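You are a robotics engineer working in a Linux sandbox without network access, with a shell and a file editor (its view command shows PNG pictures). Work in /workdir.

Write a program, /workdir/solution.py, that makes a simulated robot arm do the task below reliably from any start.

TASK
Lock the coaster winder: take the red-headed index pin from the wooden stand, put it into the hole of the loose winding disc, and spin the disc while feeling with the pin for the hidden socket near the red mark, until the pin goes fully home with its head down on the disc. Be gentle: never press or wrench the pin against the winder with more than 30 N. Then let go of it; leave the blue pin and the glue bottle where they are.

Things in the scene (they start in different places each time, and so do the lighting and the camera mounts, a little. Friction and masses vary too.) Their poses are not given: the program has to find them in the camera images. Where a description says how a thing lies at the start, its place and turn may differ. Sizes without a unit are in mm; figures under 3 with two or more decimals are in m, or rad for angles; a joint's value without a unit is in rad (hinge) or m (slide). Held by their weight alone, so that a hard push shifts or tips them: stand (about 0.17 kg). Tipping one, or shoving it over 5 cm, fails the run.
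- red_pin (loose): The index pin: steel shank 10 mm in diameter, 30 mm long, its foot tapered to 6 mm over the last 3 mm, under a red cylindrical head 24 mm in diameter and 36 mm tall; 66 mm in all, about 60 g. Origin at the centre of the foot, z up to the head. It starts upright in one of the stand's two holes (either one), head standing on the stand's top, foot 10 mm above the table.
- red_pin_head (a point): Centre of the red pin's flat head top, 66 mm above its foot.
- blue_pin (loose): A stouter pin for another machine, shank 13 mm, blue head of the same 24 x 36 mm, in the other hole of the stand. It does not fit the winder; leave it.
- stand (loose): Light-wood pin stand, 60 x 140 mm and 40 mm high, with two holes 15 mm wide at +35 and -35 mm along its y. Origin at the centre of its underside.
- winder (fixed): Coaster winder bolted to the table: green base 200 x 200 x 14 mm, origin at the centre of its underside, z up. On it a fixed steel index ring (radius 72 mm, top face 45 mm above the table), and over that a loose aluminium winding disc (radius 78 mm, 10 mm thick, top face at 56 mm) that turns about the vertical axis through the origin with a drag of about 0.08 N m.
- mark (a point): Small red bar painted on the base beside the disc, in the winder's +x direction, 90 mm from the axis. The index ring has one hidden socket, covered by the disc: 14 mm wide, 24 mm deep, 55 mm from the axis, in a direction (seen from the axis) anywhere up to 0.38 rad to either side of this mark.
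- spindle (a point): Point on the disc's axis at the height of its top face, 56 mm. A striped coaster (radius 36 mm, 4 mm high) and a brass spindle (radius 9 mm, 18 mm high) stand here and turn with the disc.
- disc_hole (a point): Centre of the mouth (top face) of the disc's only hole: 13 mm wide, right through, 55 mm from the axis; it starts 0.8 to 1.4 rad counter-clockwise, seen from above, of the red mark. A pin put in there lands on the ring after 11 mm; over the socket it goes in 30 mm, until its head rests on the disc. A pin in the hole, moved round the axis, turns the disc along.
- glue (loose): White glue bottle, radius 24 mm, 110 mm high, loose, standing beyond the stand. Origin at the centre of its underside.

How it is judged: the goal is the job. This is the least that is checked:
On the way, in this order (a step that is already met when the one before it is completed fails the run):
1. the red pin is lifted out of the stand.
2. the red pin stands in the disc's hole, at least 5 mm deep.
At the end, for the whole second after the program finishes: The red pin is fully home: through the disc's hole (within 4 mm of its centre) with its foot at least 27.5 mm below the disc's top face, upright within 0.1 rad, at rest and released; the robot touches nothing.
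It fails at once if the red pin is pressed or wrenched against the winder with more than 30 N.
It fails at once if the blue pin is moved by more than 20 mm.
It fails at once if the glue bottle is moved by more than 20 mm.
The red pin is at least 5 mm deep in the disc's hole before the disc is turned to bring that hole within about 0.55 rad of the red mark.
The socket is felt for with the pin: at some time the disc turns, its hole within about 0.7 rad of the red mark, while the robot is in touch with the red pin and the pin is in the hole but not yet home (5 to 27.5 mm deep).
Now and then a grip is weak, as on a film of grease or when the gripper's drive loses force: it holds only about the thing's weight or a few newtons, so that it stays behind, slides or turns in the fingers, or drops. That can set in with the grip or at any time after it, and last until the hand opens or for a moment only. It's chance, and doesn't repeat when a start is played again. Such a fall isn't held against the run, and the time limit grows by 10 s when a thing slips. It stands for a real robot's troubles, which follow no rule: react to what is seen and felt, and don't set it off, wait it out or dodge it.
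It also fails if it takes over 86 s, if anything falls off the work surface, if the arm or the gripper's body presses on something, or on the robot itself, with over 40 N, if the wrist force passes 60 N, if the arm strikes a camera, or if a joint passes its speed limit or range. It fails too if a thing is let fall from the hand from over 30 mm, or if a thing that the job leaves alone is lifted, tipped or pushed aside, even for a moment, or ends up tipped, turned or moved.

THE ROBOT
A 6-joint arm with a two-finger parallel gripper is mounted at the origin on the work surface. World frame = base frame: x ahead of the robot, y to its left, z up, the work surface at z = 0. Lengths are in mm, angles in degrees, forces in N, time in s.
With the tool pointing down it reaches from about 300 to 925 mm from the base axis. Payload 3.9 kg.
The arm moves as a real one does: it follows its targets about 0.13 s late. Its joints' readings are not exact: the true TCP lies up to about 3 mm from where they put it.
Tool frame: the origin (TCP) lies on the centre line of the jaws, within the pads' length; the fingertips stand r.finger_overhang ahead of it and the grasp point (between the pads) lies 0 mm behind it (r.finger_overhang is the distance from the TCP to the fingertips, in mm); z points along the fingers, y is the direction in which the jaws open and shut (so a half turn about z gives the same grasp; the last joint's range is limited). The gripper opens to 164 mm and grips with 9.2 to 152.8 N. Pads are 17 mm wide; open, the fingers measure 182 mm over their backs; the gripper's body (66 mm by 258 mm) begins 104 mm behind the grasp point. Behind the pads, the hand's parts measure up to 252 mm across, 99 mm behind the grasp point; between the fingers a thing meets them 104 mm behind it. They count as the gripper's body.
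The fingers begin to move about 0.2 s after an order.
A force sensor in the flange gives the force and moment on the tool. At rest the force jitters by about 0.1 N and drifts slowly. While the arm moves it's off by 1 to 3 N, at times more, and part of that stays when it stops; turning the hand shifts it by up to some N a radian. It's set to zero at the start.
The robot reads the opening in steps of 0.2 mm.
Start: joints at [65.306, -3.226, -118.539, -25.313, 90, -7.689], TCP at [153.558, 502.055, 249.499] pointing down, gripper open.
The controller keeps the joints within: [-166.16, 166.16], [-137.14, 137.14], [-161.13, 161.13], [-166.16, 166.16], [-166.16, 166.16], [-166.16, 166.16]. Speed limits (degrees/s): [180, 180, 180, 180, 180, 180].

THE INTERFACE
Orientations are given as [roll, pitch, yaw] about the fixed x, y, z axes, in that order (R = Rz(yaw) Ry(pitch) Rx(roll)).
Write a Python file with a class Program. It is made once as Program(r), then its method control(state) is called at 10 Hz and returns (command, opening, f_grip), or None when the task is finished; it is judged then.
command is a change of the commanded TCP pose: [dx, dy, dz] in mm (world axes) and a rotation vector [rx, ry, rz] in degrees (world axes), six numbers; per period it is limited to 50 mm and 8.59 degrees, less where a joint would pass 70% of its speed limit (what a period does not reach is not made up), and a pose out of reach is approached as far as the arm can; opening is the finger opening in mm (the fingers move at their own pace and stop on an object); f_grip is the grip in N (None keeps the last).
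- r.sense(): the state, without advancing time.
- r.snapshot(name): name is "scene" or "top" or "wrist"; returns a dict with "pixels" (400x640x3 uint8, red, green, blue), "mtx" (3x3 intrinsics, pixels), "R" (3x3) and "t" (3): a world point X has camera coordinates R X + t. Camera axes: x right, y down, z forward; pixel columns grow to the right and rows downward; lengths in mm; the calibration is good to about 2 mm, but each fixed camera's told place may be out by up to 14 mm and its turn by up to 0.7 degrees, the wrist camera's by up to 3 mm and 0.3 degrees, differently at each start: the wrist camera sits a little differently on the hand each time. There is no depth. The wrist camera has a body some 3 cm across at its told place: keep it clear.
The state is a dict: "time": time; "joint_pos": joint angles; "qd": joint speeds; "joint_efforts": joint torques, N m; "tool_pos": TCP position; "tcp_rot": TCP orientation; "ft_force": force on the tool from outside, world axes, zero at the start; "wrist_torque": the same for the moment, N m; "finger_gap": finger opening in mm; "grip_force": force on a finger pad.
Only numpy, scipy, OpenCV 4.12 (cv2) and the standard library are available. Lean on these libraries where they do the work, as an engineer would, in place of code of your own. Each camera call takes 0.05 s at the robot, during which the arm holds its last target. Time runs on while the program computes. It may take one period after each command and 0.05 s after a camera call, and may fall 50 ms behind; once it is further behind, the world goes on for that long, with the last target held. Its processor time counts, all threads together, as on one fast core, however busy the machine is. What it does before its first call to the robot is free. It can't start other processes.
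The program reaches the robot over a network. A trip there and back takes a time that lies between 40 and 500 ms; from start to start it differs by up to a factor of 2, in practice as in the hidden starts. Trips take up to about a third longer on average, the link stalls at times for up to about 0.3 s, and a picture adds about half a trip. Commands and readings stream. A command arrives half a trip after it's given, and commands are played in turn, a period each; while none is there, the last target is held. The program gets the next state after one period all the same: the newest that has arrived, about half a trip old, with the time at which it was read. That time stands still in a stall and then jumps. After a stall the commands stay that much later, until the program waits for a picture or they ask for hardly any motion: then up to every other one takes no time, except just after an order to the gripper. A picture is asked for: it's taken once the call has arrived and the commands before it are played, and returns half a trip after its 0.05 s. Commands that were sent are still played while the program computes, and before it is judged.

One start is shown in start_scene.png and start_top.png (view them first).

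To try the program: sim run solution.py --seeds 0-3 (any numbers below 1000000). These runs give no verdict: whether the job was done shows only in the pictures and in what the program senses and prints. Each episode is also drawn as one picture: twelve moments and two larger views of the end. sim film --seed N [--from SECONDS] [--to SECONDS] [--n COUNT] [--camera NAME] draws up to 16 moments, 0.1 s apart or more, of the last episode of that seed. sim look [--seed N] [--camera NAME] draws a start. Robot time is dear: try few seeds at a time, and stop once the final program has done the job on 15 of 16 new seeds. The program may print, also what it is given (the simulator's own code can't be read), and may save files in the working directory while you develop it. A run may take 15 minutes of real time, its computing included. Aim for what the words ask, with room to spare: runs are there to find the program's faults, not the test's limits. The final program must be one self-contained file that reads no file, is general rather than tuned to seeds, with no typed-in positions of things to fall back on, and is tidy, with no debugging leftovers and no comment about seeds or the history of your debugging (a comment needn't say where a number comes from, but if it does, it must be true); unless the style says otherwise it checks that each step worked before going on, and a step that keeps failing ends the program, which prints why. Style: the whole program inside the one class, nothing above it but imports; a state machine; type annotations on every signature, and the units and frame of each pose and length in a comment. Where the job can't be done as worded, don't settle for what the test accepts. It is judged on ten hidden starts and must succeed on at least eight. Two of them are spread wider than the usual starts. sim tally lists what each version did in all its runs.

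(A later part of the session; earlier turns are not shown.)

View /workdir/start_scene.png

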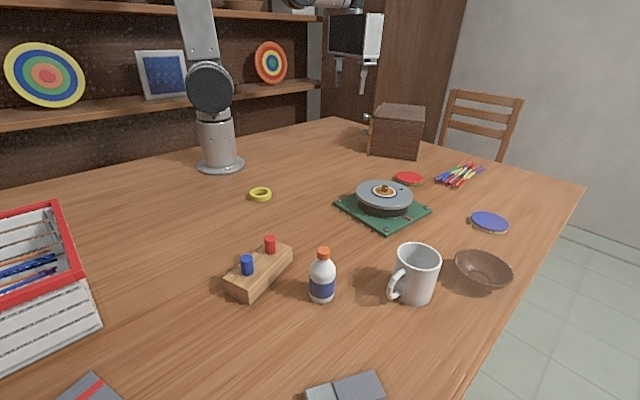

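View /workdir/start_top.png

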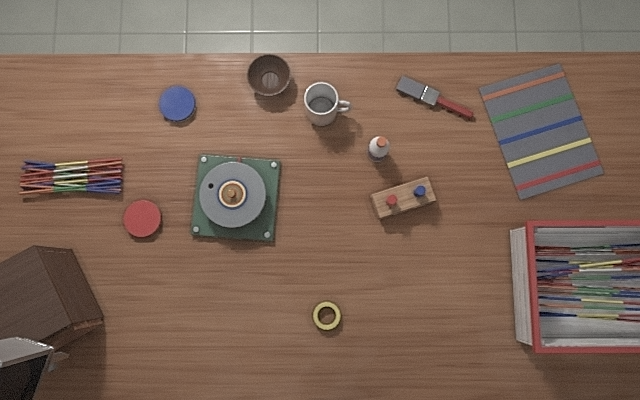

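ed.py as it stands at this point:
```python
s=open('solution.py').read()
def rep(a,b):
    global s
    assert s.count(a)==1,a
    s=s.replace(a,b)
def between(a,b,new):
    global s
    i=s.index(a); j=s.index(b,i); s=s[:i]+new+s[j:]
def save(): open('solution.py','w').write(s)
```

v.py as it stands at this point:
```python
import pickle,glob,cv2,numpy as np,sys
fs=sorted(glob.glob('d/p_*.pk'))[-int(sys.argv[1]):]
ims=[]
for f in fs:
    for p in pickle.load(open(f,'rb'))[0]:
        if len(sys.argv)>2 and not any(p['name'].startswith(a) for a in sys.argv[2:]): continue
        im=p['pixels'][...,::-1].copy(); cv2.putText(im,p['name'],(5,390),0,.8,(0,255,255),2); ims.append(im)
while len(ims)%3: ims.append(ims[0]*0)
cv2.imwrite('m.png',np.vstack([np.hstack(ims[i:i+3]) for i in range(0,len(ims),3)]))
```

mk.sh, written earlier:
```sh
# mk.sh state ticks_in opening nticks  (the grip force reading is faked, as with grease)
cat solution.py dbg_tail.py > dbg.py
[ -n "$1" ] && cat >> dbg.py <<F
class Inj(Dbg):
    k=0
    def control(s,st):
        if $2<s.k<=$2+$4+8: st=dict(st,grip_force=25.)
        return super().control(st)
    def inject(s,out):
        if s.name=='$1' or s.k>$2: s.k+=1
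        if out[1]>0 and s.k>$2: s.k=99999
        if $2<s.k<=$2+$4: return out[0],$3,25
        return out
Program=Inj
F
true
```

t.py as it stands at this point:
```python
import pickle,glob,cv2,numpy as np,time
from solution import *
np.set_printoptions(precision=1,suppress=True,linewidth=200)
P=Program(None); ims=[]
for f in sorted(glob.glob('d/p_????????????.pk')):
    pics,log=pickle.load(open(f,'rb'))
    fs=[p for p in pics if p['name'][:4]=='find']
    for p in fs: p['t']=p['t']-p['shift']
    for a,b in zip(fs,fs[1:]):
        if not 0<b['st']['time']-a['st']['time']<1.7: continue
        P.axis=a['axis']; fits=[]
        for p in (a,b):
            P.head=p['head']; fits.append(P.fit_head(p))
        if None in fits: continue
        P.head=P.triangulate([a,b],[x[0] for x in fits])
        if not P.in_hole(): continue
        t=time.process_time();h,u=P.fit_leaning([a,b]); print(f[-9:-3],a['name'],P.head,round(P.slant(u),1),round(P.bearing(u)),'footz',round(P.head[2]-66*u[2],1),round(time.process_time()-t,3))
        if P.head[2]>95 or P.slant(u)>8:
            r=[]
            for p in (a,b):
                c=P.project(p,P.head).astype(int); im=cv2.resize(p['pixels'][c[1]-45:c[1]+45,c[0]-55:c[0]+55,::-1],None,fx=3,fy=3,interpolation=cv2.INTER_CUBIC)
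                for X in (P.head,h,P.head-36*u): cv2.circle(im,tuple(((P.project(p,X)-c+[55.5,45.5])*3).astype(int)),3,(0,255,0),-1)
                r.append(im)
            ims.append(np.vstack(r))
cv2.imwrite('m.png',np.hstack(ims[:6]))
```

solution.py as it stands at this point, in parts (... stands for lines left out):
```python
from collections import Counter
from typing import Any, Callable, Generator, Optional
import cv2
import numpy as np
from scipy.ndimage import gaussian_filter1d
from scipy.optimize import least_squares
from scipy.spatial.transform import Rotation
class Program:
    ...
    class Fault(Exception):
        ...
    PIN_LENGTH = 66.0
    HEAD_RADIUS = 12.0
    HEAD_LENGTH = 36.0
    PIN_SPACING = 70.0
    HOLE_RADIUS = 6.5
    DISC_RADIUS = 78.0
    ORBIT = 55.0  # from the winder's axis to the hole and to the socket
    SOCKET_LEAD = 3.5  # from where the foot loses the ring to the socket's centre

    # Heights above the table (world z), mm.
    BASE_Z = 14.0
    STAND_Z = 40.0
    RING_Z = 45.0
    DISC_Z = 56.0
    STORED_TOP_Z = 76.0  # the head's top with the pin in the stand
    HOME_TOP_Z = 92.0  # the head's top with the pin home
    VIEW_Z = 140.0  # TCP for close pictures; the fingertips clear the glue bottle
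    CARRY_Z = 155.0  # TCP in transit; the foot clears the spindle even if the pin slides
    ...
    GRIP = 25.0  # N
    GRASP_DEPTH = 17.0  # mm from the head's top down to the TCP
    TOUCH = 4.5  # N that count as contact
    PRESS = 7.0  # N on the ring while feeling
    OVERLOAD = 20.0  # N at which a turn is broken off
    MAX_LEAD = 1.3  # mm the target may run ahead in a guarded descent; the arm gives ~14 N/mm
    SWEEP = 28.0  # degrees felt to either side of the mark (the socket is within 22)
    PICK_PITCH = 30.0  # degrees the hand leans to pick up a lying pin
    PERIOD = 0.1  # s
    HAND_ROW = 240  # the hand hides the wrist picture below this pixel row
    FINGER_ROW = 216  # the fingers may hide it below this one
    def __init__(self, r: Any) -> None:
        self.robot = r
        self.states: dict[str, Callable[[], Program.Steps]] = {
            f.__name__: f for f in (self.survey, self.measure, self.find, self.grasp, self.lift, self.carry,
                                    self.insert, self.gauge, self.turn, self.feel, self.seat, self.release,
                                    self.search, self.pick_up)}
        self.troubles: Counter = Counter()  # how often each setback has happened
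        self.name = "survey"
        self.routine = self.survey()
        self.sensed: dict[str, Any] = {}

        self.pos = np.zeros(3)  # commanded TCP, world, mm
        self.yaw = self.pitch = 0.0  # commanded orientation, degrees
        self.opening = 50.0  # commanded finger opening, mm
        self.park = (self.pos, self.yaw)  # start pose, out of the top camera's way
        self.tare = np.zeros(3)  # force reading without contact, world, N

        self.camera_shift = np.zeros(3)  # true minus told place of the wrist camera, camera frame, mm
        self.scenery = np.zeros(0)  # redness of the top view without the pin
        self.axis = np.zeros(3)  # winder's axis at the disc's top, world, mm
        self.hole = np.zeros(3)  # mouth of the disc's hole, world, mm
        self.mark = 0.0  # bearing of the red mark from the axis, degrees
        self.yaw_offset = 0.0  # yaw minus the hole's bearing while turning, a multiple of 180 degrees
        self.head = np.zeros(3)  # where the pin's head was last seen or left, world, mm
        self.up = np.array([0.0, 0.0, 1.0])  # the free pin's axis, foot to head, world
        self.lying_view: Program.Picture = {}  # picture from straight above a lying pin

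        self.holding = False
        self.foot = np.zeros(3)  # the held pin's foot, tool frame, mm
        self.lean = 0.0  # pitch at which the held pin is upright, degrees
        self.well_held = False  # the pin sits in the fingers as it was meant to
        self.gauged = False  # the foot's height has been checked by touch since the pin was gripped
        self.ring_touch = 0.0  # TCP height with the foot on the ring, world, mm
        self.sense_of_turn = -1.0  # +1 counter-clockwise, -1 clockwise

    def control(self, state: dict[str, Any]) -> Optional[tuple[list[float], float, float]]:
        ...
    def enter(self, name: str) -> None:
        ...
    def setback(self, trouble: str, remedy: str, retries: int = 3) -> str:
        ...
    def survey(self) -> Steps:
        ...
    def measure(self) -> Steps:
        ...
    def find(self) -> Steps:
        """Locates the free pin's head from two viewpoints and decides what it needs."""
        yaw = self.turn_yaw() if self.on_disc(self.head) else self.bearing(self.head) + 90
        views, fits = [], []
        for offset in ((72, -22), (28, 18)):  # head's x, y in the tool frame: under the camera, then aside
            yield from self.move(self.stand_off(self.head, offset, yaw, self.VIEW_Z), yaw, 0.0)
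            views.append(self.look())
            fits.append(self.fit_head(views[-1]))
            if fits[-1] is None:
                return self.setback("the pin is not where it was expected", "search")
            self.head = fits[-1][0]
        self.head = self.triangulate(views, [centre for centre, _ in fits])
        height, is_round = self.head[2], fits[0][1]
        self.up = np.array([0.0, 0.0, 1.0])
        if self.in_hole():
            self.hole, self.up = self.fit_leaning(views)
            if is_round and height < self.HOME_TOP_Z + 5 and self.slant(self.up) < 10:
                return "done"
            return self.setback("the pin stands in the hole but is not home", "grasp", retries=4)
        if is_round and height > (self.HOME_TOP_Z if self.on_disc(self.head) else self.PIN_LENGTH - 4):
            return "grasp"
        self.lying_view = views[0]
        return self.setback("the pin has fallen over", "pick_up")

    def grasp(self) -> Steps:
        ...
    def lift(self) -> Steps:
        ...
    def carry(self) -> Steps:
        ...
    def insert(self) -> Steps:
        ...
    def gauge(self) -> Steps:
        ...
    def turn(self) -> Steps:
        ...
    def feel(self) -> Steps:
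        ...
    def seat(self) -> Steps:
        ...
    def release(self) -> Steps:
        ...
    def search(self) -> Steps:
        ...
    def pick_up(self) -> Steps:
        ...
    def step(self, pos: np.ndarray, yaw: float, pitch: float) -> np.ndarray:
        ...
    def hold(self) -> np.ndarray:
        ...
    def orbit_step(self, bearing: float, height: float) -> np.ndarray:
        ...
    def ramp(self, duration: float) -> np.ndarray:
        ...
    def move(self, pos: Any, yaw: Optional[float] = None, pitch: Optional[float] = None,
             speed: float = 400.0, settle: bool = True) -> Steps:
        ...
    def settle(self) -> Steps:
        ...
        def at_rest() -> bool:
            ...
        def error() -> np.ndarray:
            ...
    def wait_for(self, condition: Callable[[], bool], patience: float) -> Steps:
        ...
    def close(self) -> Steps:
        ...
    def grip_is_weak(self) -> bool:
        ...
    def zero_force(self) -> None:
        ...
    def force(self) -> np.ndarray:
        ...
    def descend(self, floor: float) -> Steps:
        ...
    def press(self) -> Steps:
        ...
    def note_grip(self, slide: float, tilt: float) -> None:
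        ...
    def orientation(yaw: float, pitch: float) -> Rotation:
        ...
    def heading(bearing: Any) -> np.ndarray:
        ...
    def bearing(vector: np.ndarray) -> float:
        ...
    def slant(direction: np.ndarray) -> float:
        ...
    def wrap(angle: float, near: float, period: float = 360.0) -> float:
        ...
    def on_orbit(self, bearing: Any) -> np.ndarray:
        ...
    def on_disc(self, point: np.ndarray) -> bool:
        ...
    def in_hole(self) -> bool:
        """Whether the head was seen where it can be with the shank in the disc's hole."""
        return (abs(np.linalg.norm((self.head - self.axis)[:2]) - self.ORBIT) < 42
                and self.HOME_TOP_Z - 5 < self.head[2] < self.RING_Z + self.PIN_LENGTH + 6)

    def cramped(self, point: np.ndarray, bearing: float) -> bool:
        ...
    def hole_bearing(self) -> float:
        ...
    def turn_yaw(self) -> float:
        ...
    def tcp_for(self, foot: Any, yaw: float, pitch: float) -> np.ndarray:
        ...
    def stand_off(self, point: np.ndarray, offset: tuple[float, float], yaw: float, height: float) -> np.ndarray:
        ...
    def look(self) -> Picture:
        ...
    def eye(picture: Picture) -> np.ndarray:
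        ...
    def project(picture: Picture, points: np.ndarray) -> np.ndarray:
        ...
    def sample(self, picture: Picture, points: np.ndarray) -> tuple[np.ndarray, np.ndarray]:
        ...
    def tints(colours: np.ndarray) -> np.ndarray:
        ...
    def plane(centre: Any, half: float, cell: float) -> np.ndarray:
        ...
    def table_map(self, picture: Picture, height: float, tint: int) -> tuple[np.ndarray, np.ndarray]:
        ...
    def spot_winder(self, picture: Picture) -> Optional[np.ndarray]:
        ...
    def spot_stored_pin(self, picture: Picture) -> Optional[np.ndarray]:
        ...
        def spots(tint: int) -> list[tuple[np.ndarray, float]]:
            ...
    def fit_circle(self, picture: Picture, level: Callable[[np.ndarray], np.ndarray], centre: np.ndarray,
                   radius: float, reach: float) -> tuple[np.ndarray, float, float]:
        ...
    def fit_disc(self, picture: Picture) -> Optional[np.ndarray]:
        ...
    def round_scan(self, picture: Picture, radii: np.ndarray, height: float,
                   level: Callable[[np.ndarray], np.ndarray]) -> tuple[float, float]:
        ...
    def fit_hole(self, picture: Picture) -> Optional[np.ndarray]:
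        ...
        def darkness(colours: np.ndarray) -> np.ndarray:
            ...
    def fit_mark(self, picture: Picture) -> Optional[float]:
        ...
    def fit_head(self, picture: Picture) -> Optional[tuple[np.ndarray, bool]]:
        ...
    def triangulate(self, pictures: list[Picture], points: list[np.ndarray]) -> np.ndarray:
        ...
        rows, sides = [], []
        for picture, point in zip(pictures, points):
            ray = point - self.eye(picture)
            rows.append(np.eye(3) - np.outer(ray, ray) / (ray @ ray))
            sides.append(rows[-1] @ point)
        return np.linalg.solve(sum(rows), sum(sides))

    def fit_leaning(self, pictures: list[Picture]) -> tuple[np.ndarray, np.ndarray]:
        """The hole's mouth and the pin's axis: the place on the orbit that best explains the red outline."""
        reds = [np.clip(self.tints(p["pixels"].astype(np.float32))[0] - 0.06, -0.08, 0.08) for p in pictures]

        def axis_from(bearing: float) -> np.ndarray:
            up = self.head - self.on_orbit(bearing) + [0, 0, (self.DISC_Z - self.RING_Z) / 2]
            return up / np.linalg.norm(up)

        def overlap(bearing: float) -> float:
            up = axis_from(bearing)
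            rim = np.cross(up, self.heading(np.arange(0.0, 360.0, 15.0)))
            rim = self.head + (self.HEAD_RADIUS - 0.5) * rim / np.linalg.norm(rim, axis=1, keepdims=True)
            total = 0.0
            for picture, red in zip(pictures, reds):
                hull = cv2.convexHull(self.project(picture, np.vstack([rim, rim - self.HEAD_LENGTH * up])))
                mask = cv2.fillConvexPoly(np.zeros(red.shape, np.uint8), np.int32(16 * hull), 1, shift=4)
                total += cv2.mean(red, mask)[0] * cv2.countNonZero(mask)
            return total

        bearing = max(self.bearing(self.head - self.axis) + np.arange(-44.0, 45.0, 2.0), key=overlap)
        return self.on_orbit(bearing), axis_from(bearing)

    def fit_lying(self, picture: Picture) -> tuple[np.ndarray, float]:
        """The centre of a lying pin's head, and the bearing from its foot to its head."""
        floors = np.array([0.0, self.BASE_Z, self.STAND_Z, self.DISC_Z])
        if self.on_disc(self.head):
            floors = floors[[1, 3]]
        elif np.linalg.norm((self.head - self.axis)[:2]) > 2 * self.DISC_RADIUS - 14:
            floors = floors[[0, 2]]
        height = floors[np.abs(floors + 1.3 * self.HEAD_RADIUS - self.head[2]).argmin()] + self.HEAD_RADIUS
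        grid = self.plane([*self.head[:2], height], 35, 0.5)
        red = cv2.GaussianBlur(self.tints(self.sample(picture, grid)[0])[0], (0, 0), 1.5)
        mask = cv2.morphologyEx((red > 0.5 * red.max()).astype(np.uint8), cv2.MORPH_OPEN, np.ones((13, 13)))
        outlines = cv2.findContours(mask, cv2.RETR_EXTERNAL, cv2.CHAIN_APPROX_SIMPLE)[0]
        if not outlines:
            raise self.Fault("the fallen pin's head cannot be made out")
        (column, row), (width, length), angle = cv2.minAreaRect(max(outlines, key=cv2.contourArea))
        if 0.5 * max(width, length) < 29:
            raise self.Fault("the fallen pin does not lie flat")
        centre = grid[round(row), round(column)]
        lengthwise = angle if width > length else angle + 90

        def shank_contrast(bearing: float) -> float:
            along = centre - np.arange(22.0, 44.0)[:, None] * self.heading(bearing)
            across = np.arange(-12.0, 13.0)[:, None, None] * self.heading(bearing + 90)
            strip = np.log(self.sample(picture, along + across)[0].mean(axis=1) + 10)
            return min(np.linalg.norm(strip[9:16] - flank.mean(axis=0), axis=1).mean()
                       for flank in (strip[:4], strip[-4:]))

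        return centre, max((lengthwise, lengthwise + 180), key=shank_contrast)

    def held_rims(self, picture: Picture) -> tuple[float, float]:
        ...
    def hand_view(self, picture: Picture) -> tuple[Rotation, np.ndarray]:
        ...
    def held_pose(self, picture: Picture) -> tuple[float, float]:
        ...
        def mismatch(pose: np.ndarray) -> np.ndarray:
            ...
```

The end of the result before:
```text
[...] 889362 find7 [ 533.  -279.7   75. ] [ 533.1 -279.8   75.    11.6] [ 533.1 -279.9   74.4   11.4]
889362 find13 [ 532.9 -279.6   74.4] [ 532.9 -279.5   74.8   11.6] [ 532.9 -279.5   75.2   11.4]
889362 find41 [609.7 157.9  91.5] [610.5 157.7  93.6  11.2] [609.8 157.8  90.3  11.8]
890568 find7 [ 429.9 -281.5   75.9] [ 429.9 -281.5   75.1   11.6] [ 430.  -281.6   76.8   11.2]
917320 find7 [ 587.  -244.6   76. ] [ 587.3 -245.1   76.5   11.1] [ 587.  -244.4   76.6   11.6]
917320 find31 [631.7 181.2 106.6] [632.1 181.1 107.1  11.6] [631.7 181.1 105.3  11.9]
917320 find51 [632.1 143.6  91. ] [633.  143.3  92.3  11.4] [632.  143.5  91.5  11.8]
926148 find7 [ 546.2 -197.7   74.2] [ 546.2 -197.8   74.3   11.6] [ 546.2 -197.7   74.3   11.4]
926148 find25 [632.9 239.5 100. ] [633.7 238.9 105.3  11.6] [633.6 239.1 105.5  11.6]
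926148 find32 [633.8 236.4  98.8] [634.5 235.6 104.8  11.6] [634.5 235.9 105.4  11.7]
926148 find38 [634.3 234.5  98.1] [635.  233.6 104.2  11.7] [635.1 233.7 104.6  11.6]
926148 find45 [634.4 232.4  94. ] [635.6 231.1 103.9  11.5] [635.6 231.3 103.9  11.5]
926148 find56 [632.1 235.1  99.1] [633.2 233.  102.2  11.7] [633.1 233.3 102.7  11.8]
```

```bash
cd /workdir; python3 - <<'E'
from ed import *
between("            self.hole, self.up = self.fit_leaning","            return self.setback(\"the pin stands in",'''            self.hole, self.head, self.up = self.fit_leaning(views[0])
            if is_round and height < self.HOME_TOP_Z + 8 and self.slant(self.up) < 10:
                return "done"
''')
rep("self.HOME_TOP_Z - 5 < self.head[2]","self.HOME_TOP_Z - 7 < self.head[2]")
between("    def fit_leaning(","    def fit_lying(",'''    def fit_leaning(self, picture: Picture) -> tuple[np.ndarray, np.ndarray, np.ndarray]:
        """The hole's mouth, the head's top and the axis of a pin that stands in the hole, on the ring.

        Each place of the hole on its orbit implies a lean; the one whose outline best covers the
        red in a picture from straight above is taken.
        """
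        red = np.clip(self.tints(picture["pixels"].astype(np.float32))[0] - 0.06, -0.08, 0.08)

        def pose(bearing: float) -> tuple[np.ndarray, np.ndarray, np.ndarray]:
            hole = self.on_orbit(bearing)
            sway = (self.head - hole)[:2] / (self.PIN_LENGTH - (self.DISC_Z - self.RING_Z) / 2)
            up = np.array([*sway, np.sqrt(max(1 - sway @ sway, 0.1))])
            top_z = self.RING_Z + self.PIN_LENGTH * up[2] + 3 * np.linalg.norm(sway)  # on the foot's edge
            return hole, np.array([*self.head[:2], top_z]), up

        def overlap(candidate: tuple[np.ndarray, np.ndarray, np.ndarray]) -> float:
            _, top, up = candidate
            rim = np.cross(up, self.heading(np.arange(0.0, 360.0, 15.0)))
            rim = top + (self.HEAD_RADIUS - 0.5) * rim / np.linalg.norm(rim, axis=1, keepdims=True)
            hull = cv2.convexHull(self.project(picture, np.vstack([rim, rim - self.HEAD_LENGTH * up])))
            mask = cv2.fillConvexPoly(np.zeros(red.shape, np.uint8), np.int32(16 * hull), 1, shift=4)
            return float(red[mask > 0].sum())

        nearest = self.bearing(self.head - self.axis)
        best = max(map(pose, nearest + np.arange(-40.0, 41.0)), key=overlap)
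        # The head hides a slight lean from above; the pin is then taken to stand straight.
        return best if self.slant(best[2]) > 7 else pose(nearest)

''')
import ed; ed.save()
E
sed -i 's/h,u=P.fit_leaning(\[a,b\]);/z=P.head[2];h,P.head,u=P.fit_leaning(a);/; s/if P.head\[2\]>95/if z>95/' t.py; python3 t.py
```

View /workdir/m.png

```text
848295 find32 [525.1 317.2 111. ] 0.2 -167 footz 45.0 0.038
848450 find32 [544.9 103.3 111. ] 0.4 161 footz 45.0 0.043
848654 find34 [615.4  42.2 111. ] 0.5 144 footz 45.0 0.047
861561 find40 [536.9 155.1 111. ] 0.4 38 footz 45.0 0.039
861561 find57 [545.4 103.2 111. ] 0.1 -19 footz 45.0 0.036
867105 find32 [525.3 316.4 111. ] 0.1 -168 footz 45.0 0.038
876327 find35 [614.6  42.2 111. ] 1.1 143 footz 45.1 0.04
881672 find32 [632.5 238.3 111. ] 0.6 -161 footz 45.0 0.041
882218 find35 [626.2  60.7 111. ] 0.4 151 footz 45.0 0.037
883832 find39 [507.6 209.7 111. ] 0.6 161 footz 45.0 0.04
887950 find35 [632.  143.5 111. ] 1.1 161 footz 45.1 0.038
889362 find41 [609.7 157.9 111. ] 0.6 163 footz 45.0 0.04
917320 find31 [631.7 181.2 111. ] 0.8 -159 footz 45.0 0.038
917320 find51 [632.1 143.6 111. ] 1.0 161 footz 45.1 0.039
926148 find25 [632.9 239.5 107.6] 21.3 -59 footz 46.1 0.039
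926148 find32 [633.8 236.4 106.9] 23.2 -61 footz 46.2 0.037
926148 find38 [634.3 234.5 106. ] 25.1 -62 footz 46.3 0.044
926148 find45 [634.4 232.4 105.6] 26.0 -65 footz 46.3 0.048
926148 find56 [632.1 235.1 105.8] 25.7 -65 footz 46.3 0.033
```

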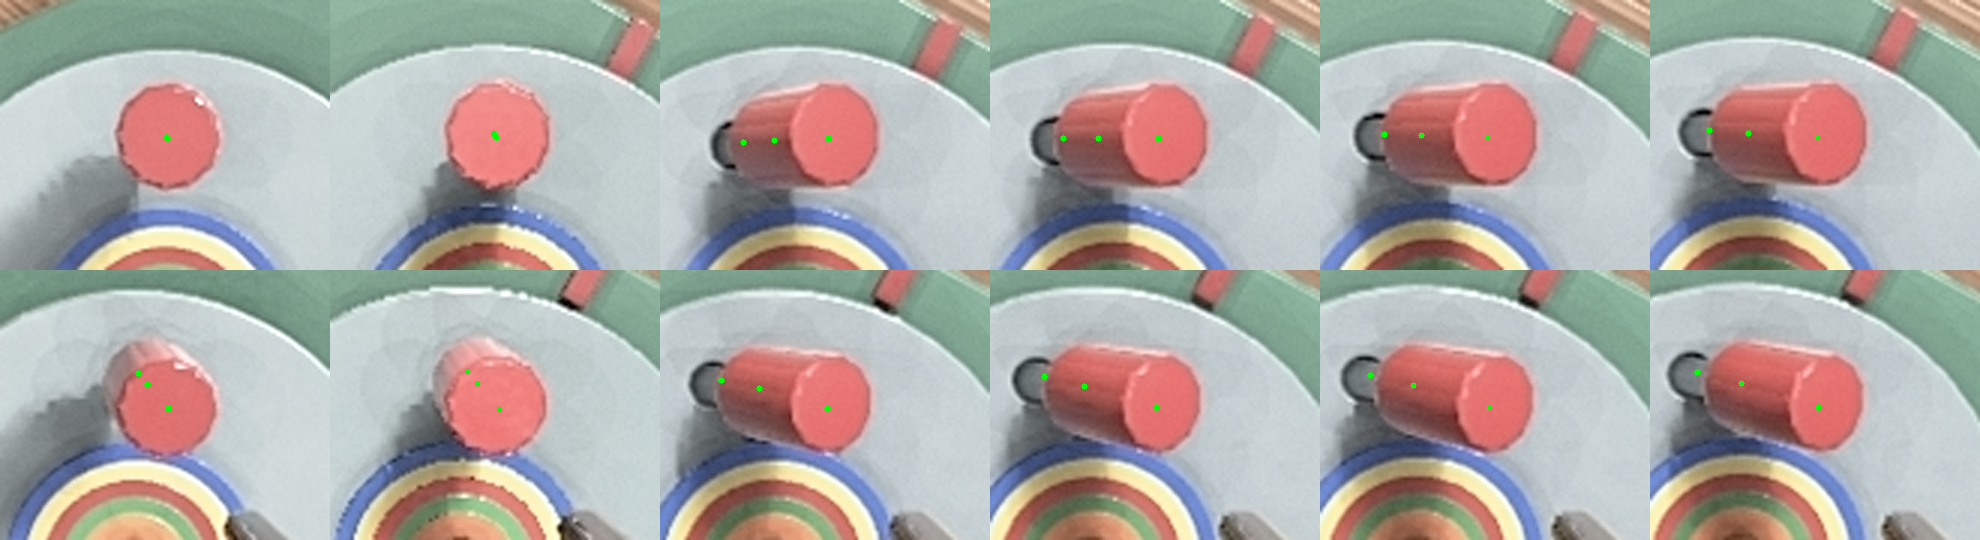

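```bash
cd /workdir; sed -i 's/\[0\] - 0.06, -0.08, 0.08)/[0] - 0.01, -0.05, 0.08)/' solution.py; python3 t.py | cut -c1-70 | tail -9;  bash mk.sh turn 4 40 999; sim run dbg.py --seeds 101; bash mk.sh insert 5 25.0 1; sim run dbg.py --seeds 103
```

```text
887950 find35 [632.  143.5 111. ] 1.1 161 footz 45.1 0.037
889362 find41 [609.7 157.9 111. ] 0.6 163 footz 45.0 0.041
917320 find31 [631.7 181.2 110.8] 7.3 114 footz 45.4 0.039
917320 find51 [632.1 143.6 111. ] 1.0 161 footz 45.1 0.031
926148 find25 [632.9 239.5 106.8] 23.2 -58 footz 46.2 0.033
926148 find32 [633.8 236.4 106. ] 25.1 -60 footz 46.3 0.032
926148 find38 [634.3 234.5 105.6] 26.1 -62 footz 46.3 0.034
926148 find45 [634.4 232.4 105.2] 27.0 -64 footz 46.4 0.037
926148 find56 [632.1 235.1 105.3] 26.6 -64 footz 46.3 0.031
seed 101: ran (50.51 s)
  peaks (forces smoothed over 0.04 s; joint_speed as a share of its limit): {'wrist_N': 8.97, 'joint_speed': 0.39}
  printed:
     tri [ 546.2  -197.73   74.25] dhole [ -66.05 -464.05]
     held [ 0.24 -1.02]
    25.3 s, feel: the ring cannot be felt; going on with 'release'.
     tri [632.63 239.09  99.66] dhole [ 2.62 -6.89]
    28.5 s, find: the pin stands in the hole but is not home; going on with 'grasp'.
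     tri [631.94 238.64  90.15] dhole [-1.11 -0.17]
    The pin is home and released.
    measure@0.1 (78.1 1.00) (78.1 0.97) (6.3 1.00) find@4.9 (11.4 1.00) (11.4 0.97) grasp@8.2 lift@10.4 rims[-4.8  4.2] rims[-5.   3.8] carry@11.4 (6.0 0.79) rims[-4.4  4.4] insert@14.1 turn@22.1 feel@23.5 release@25.3 find@26.5 (11.2 0.90) (12.3 0.67) grasp@28.5 turn@36.1 feel@37.2 seat@39.8 release@45.7 find@47.1 (11.4 0.96) (11.4 0.86)
    shift [ 0.39 -2.66 -0.03] mark -1.0 sock 20.1 ring 94.4 {'insert': 9.2, 'turn': 3.1, 'feel': 9.3, 'seat': 6.6} _179921970852.pk
seed 101 drawn, picture: /workdir/pics/film_22_101.png
1 run
seed 103: ran (19.02 s)
  peaks (forces smoothed over 0.04 s; joint_speed as a share of its limit): {'wrist_N': 2.11, 'joint_speed': 0.42}
  printed:
     tri [ 429.8  -281.53   76.16] dhole [ -28.62 -355.29]
     held [-2.09  0.61]
    14.5 s, insert: the pin slipped out of the fingers; going on with 'release'.
     tri [470.21  76.48  80.55] dhole [12.76  2.71]
    17.6 s, find: the pin has fallen over; going on with 'pick_up'.
    Giving up in 'pick_up': the fallen pin does not lie flat.
    measure@0.1 (77.7 1.00) (77.8 1.00) (6.4 1.00) find@4.8 (11.3 0.93) (11.3 0.94) grasp@7.7 lift@9.8 rims[-5.2  4.2] rims[-4.6  3.8] carry@10.9 (6.3 1.00) rims[-5.8  4.2] insert@13.4 release@14.5 find@15.5 (10.3 0.67) (10.9 0.64) pick_up@17.6
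    shift [-1.15 -2.34 -1.59] mark 14.0 sock 76.9 ring 0.0 {'insert': 2.0} _179921974016.pk
seed 103 drawn, picture: /workdir/pics/film_23_103.png
1 run
```

```bash
cd /workdir; sed -i 's/self.slant(best\[2\]) > 7 else/self.slant(best[2]) > 12 else/' solution.py; python3 v.py 1 find1 carry; python3 -c "
import cv2;i=cv2.imread('m.png');cv2.imwrite('m.png',cv2.resize(i[30:270,:].reshape(240,3,640,3)[:,:,200:460].reshape(240,780,3),None,fx=2.4,fy=2.4,interpolation=cv2.INTER_CUBIC))"
```

View /workdir/m.png

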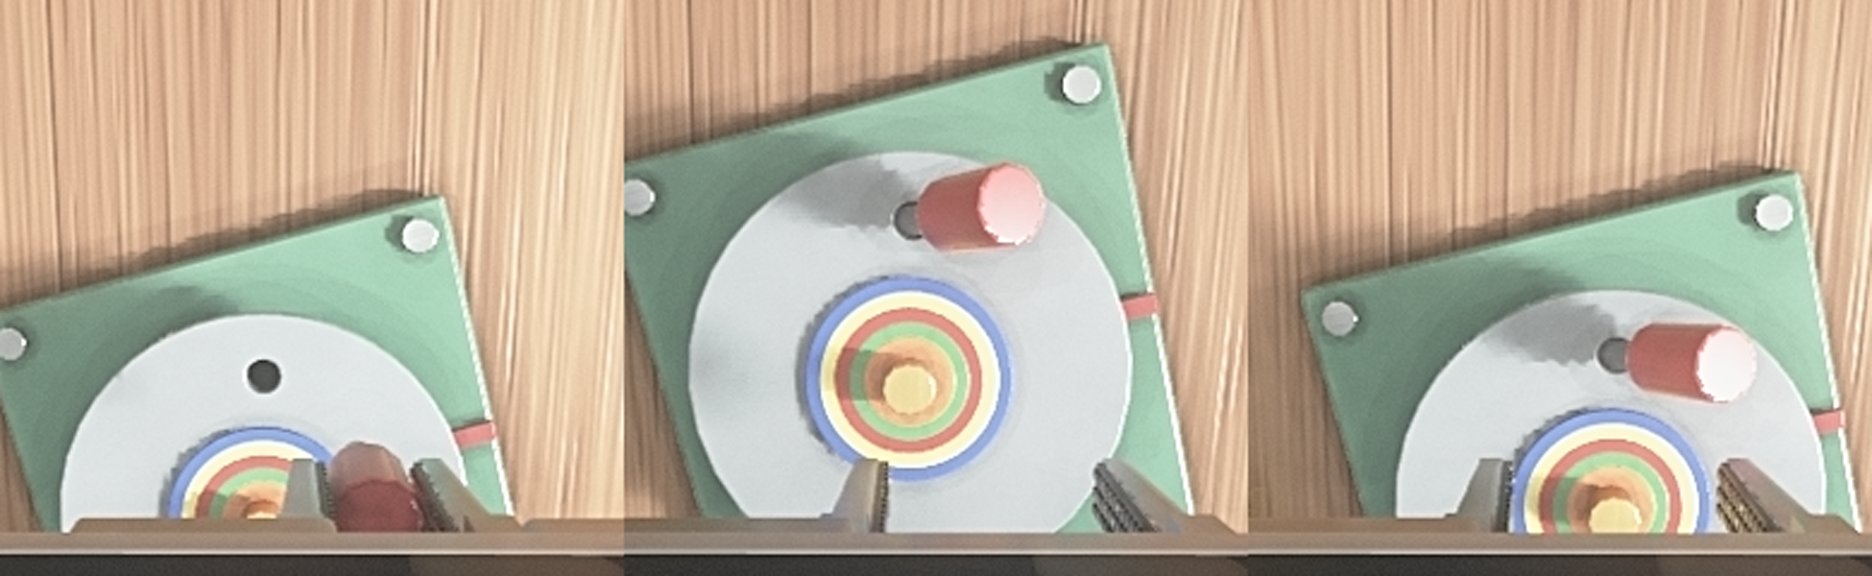

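```bash
cd /workdir; python3 - <<'E'
from ed import *
between("        height, is_round = self.head[2]","        self.lying_view",'''        height, is_round = self.head[2], fits[0][1]
        self.up = np.array([0.0, 0.0, 1.0])
        if self.in_hole():
            self.hole, self.head, self.up = self.fit_in_hole(views)
            if is_round and self.head[2] == self.HOME_TOP_Z:
                return "done"
            return self.setback("the pin stands in the hole but is not home", "grasp", retries=4)
        if is_round and height > (self.HOME_TOP_Z if self.on_disc(self.head) else self.PIN_LENGTH - 4):
            return "grasp"
''')
rep('''            if is_round and self.head[2] == self.HOME_TOP_Z:
                return "done"
''','''            if self.head[2] == self.HOME_TOP_Z:
                if is_round and abs(height - self.HOME_TOP_Z) < 7:
                    return "done"
                return self.setback("the pin seems home but is not seen clearly", "find")
''')
rep("self.HOME_TOP_Z - 7 < self.head[2]","self.DISC_Z + 21 < self.head[2]")
rep("    SOCKET_LEAD =","    LOOSE_LEAN = 27.0  # degrees by which a free pin leans in the hole if it does not stay upright\n    SOCKET_LEAD =")
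between("    def fit_leaning(","    def fit_lying(",'''    def fit_in_hole(self, pictures: list[Picture]) -> tuple[np.ndarray, np.ndarray, np.ndarray]:
        """The hole's mouth, the head's top and the axis of a free pin in the hole near self.head.

        It is home, upright on the ring or leaning on the hole's edge; the pose whose outline best
        covers the red in the pictures is taken. Glare counts neither for nor against.
        """
        evidence = []
        for picture in pictures:
            pixels = picture["pixels"].astype(np.float32)
            red = np.clip(self.tints(pixels)[0] - 0.02, -0.06, 0.08)
            evidence.append(np.where(pixels.min(axis=-1) > 235, np.maximum(red, 0), red).cumsum(axis=1))
        spokes = self.heading(np.arange(0.0, 360.0, 20.0))

        def overlap(pose: tuple[np.ndarray, np.ndarray, np.ndarray]) -> float:
            _, top, up = pose
            rim = spokes - np.outer(spokes @ up, up)
            rim = top + (self.HEAD_RADIUS - 0.3) * rim / np.linalg.norm(rim, axis=1, keepdims=True)
            total = 0.0
            for picture, row_sums in zip(pictures, evidence):
                hull = cv2.convexHull(self.project(picture, np.vstack([rim, rim - self.HEAD_LENGTH * up])))
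                x, y, width, height = cv2.boundingRect(hull)
                mask = cv2.fillConvexPoly(np.zeros((height, width), np.uint8), np.int32(16 * (hull - [x, y])),
                                          1, shift=4)
                window = row_sums[y:y + height, x:x + width]
                total += float((window * mask).sum()) if window.shape == mask.shape else -np.inf
            return total

        nearest = self.bearing(self.head - self.axis)
        on_ring = self.RING_Z + self.PIN_LENGTH
        top_z = self.HOME_TOP_Z if self.head[2] < (self.HOME_TOP_Z + on_ring) / 2 - 1 else on_ring
        poses = [(self.on_orbit(nearest), np.array([*self.head[:2], top_z]), np.array([0.0, 0.0, 1.0]))]
        sin, cos = np.sin(np.radians(self.LOOSE_LEAN)), np.cos(np.radians(self.LOOSE_LEAN))
        ups = sin * self.heading(np.arange(0.0, 360.0, 5.0)) + [0, 0, cos]
        for hole in self.on_orbit(nearest + np.arange(-36.0, 37.0, 1.5)):
            tops = hole + (self.PIN_LENGTH - 4) * ups + [0, 0, self.RING_Z + 5 - self.DISC_Z]
            near = np.linalg.norm((tops - self.head)[:, :2], axis=1) < 20
            poses += [(hole, top, up) for top, up in zip(tops[near], ups[near])]
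        return max(poses, key=overlap)

''')
import ed
ed.s=ed.s.replace(".cumsum(axis=1))",")").replace("row_sums","red")
ed.save()
E
sed -i 's/P.fit_leaning(a)/P.fit_in_hole([a,b])/; s/ims\[:6\]/[ims[i] for i in (1,2,4,6,-2,-1)]/; s/a\[.name.\],P.head/a["name"],round(z,1),P.head/' t.py; python3 t.py
```

View /workdir/m.png

```text
848295 find32 90.9 [525.1 317.2  92. ] 0.0 0 footz 26.0 0.097
848450 find32 91.8 [544.9 103.3  92. ] 0.0 0 footz 26.0 0.104
848654 find34 91.7 [615.4  42.2  92. ] 0.0 0 footz 26.0 0.09
861561 find40 109.3 [536.9 155.1 111. ] 0.0 0 footz 45.0 0.088
861561 find57 92.5 [545.4 103.2  92. ] 0.0 0 footz 26.0 0.088
867105 find32 91.5 [525.3 316.4  92. ] 0.0 0 footz 26.0 0.084
876327 find35 91.0 [614.6  42.2  92. ] 0.0 0 footz 26.0 0.086
881672 find32 90.0 [632.5 238.3  92. ] 0.0 0 footz 26.0 0.07
882218 find35 94.5 [626.2  60.7  92. ] 0.0 0 footz 26.0 0.061
883832 find39 92.8 [507.6 209.7  92. ] 0.0 0 footz 26.0 0.064
887950 find35 90.6 [632.  143.5  92. ] 0.0 0 footz 26.0 0.062
889362 find41 91.5 [609.7 157.9  92. ] 0.0 0 footz 26.0 0.063
917320 find31 106.6 [631.7 181.2 111. ] 0.0 0 footz 45.0 0.06
917320 find51 91.0 [632.1 143.6  92. ] 0.0 0 footz 26.0 0.059
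926148 find25 100.0 [634.9 237.9 105.2] 27.0 -55 footz 46.4 0.058
926148 find32 98.8 [635.1 234.3 105.2] 27.0 -60 footz 46.4 0.059
926148 find38 98.1 [636.5 232.9 105.2] 27.0 -60 footz 46.4 0.061
926148 find45 94.0 [636.9 232.4 105.2] 27.0 -60 footz 46.4 0.065
926148 find56 99.1 [633.5 232.6 105.2] 27.0 -65 footz 46.4 0.063
970852 find28 99.7 [635.1 237.7 105.2] 27.0 -55 footz 46.4 0.062
970852 find48 90.2 [631.9 238.6  92. ] 0.0 0 footz 26.0 0.059
974016 find17 80.6 [484.2  78.6 105.2] 27.0 10 footz 46.4 0.065
```

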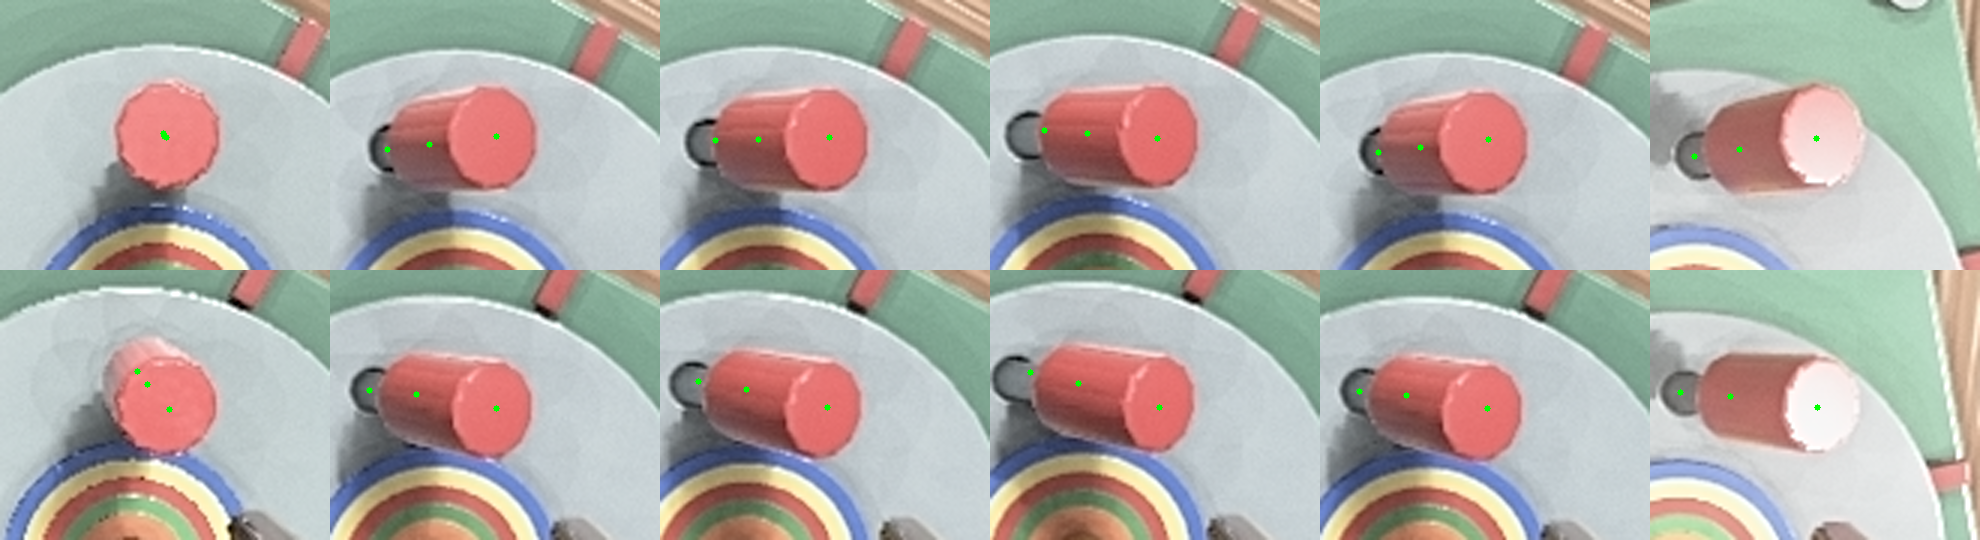

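```bash
cd /workdir; for a in "insert 5 25.0 1 103" "carry 5 30 4 100" "carry 10 30 4 104" "carry 17 30 4 105" "carry 22 30 4 3"; do set -- $a; bash mk.sh $1 $2 $3 $4; sim run dbg.py --seeds $5; done
```

```text
seed 103: ran (46.36 s, 0.08 s of it while the program computed)
  peaks (forces smoothed over 0.04 s; joint_speed as a share of its limit): {'wrist_N': 9.93, 'joint_speed': 0.42}
  printed:
     tri [ 429.8  -281.53   76.16] dhole [ -28.62 -355.29]
     held [-2.09  0.61]
    14.5 s, insert: the pin slipped out of the fingers; going on with 'release'.
     tri [470.21  76.48  80.55] dhole [12.76  2.71]
    17.6 s, find: the pin stands in the hole but is not home; going on with 'grasp'.
     tri [512.2   17.4   90.87] dhole [-1.11  0.53]
    The pin is home and released.
    measure@0.1 (77.7 1.00) (77.8 1.00) (6.4 1.00) find@4.8 (11.3 0.93) (11.3 0.94) grasp@7.7 lift@9.8 rims[-5.2  4.2] rims[-4.6  3.8] carry@10.9 (6.3 1.00) rims[-5.8  4.2] insert@13.4 release@14.5 find@15.5 (10.3 0.67) (10.9 0.64) grasp@17.6 turn@24.8 feel@27.0 seat@34.0 release@41.2 find@42.8 (11.1 0.89) (11.3 0.86)
    shift [-1.15 -2.34 -1.59] mark 14.0 sock -15.4 ring 94.5 {'insert': 2.0, 'turn': 3.5, 'feel': 10.1, 'seat': 7.1} _179921986284.pk
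seed 103 drawn, picture: /workdir/pics/film_24_103.png
1 run
seed 100: ran (53.53 s, 0.07 s of it while the program computed)
  peaks (forces smoothed over 0.04 s; joint_speed as a share of its limit): {'wrist_N': 10.64, 'joint_speed': 0.39}
  printed:
     tri [ 544.15 -300.17   74.08] dhole [ -71.98 -427.52]
    13.1 s, carry: the pin slipped out of the fingers; going on with 'release'.
     tri [ 543.36 -300.64   74.62] dhole [ -72.77 -427.99]
     held [ 1.   -0.89]
     tri [626.68  61.29  94.64] dhole [-0.36 -0.06]
    The pin is home and released.
    measure@0.1 (78.0 1.00) (77.9 0.96) (6.4 1.00) find@5.2 (11.3 0.96) (11.4 0.92) grasp@8.5 lift@10.6 rims[-4.6  4.2] rims[-4.4  3.2] carry@11.6 release@13.1 search@13.9 find@17.2 (12.8 0.94) (12.8 0.93) grasp@22.6 lift@24.7 rims[-4.6  4.4] rims[-4.4  3.2] carry@25.7 (5.8 0.94) rims[-4.2  4.6] insert@28.4 turn@36.5 feel@38.8 seat@43.4 release@48.4 find@50.0 (11.1 0.89) (11.5 0.86)
    shift [ 0.59 -2.58 -0.8 ] mark -33.0 sock 4.8 ring 94.0 {'insert': 11.9, 'turn': 5.5, 'feel': 10.2, 'seat': 4.8} _179921991511.pk
seed 100 drawn, picture: /workdir/pics/film_25_100.png
1 run
seed 104: ran (62.76 s)
  peaks (forces smoothed over 0.04 s; joint_speed as a share of its limit): {'wrist_N': 10.11, 'joint_speed': 0.59}
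  printed:
     tri [ 533.05 -279.73   74.96] dhole [ -71.53 -481.7 ]
    13.5 s, carry: the pin slipped out of the fingers; going on with 'release'.
     tri [568.77 -92.82  21.67] dhole [ -35.81 -294.79]
    21.5 s, find: the pin has fallen over; going on with 'pick_up'.
     lying (array([570.77, -91.32,  12.  ]), 74.47589111328125)
    39.5 s, insert: the pin is in the hole but needs a fresh grip; going on with 'release'.
     tri [603.5  202.7  110.07] dhole [-0.93  0.38]
    44.5 s, find: the pin stands in the hole but is not home; going on with 'grasp'.
     tri [609.51 157.5   91.7 ] dhole [-0.64  0.35]
    The pin is home and released.
    measure@0.1 (78.1 1.00) (78.1 0.97) (6.4 1.00) find@5.0 (11.4 0.99) (11.4 0.99) grasp@8.4 lift@10.5 rims[-5.4  4. ] rims[-5.4  3.2] carry@11.6 release@13.5 search@14.4 find@17.1 (12.0 0.36) (12.0 0.44) pick_up@21.5 carry@27.0 (6.1 0.81) insert@29.7 release@39.5 find@41.0 (11.9 0.96) (12.0 0.92) grasp@44.5 turn@47.4 feel@49.0 seat@52.6 release@57.6 find@59.2 (11.3 0.99) (11.4 0.88)
    shift [ 0.88 -2.24 -0.15] mark -28.0 sock 10.9 ring 93.9 {'insert': 8.9, 'turn': 3.0, 'feel': 10.0, 'seat': 8.6} _179921998649.pk
seed 104 drawn, picture: /workdir/pics/film_26_104.png
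1 run
seed 105: ran (58.48 s, 0.07 s of it while the program computed)
  peaks (forces smoothed over 0.04 s; joint_speed as a share of its limit): {'wrist_N': 9.99, 'joint_speed': 0.54}
  printed:
     tri [ 586.96 -244.61   75.98] dhole [ -26.55 -450.53]
    14.2 s, carry: the pin slipped out of the fingers; going on with 'release'.
     tri [630.49 195.53  70.5 ] dhole [ 16.98 -10.39]
    17.1 s, find: the pin has fallen over; going on with 'pick_up'.
     lying (array([629.49, 199.03,  68.  ]), 79.82449340820312)
    33.5 s, insert: the pin is in the hole but needs a fresh grip; going on with 'release'.
     tri [613.18 205.89 109.39] dhole [-0.17  0.12]
    38.0 s, find: the pin stands in the hole but is not home; going on with 'grasp'.
     tri [632.15 143.26  91.32] dhole [-1.    0.07]
    The pin is home and released.
    measure@0.1 (78.0 0.97) (78.0 1.00) (6.3 1.00) find@4.9 (11.6 0.96) (11.5 0.99) grasp@8.1 lift@10.2 rims[-5.   3.8] rims[-5.2  2.6] carry@11.5 release@14.2 find@15.1 (12.4 0.42) (13.1 0.40) pick_up@17.1 carry@22.5 (6.0 0.82) insert@24.6 release@33.5 find@34.8 (12.0 0.96) (12.1 0.90) grasp@38.0 turn@40.7 feel@42.2 seat@48.8 release@53.4 find@55.0 (11.5 0.93) (11.6 0.83)
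    shift [-1.83 -0.34 -0.12] mark -5.0 sock -14.6 ring 93.9 {'insert': 12.4, 'turn': 2.2, 'feel': 9.5, 'seat': 9.4} _179922007319.pk
seed 105 drawn, picture: /workdir/pics/film_27_105.png
1 run
seed 3: ran (80.26 s, 0.06 s of it while the program computed)
  peaks (forces smoothed over 0.04 s; joint_speed as a share of its limit): {'wrist_N': 11.26, 'joint_speed': 0.56}
  printed:
     tri [ 458.43 -199.39   74.89] dhole [ -42.82 -550.79]
     held [1.18 5.44]
    14.3 s, carry: the pin has shifted in the fingers; going on with 'insert'.
    14.6 s, insert: the pin slipped out of the fingers; going on with 'release'.
    16.4 s, find: the pin is not where it was expected; going on with 'search'.
     tri [697.25 253.79  12.46] dhole [196.53 -97.44]
    23.2 s, find: the pin has fallen over; going on with 'pick_up'.
     lying (array([698.75, 254.29,  12.  ]), 221.82017135620117)
    31.8 s, pick_up: the lying pin had to be moved to a better place first; going on with 'release'.
     tri [721.79 250.27  10.04] dhole [ 221.07 -100.96]
    35.6 s, find: the pin has fallen over; going on with 'pick_up'.
     lying (array([723.79, 248.27,  12.  ]), 290.13630294799805)
    57.6 s, insert: the pin is in the hole but needs a fresh grip; going on with 'release'.
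     tri [501.73 350.62 110.4 ] dhole [ 1.08 -0.65]
    62.2 s, find: the pin stands in the hole but is not home; going on with 'grasp'.
     tri [524.36 315.97  90.41] dhole [-1.15 -0.22]
    The pin is home and released.
    measure@0.1 (78.1 1.00) (78.1 0.99) (6.4 0.99) find@4.4 (11.4 0.97) (11.3 0.92) grasp@8.2 lift@10.3 rims[-4.8  4.2] rims[-4.8  3.8] carry@11.3 (6.2 0.82) rims[-6.4  6.2] insert@14.3 release@14.6 find@15.5 search@16.4 find@19.1 (11.2 0.35) (11.2 0.32) pick_up@23.2 release@31.8 find@33.4 (12.2 0.40) (11.3 0.43) pick_up@35.6 carry@44.2 (6.3 0.92) insert@48.4 release@57.6 find@58.9 (11.9 0.96) (12.0 0.85) grasp@62.2 turn@65.1 feel@66.5 seat@70.1 release@75.1 find@76.7 (11.4 0.85) (11.4 0.88)
    shift [ 0.92 -1.31  0.13] mark 1.0 sock 10.9 ring 93.9 {'insert': 4.7, 'turn': 2.8, 'feel': 10.0, 'seat': 6.7} _179922018724.pk
seed 3 drawn, picture: /workdir/pics/film_28_3.png
1 run
```

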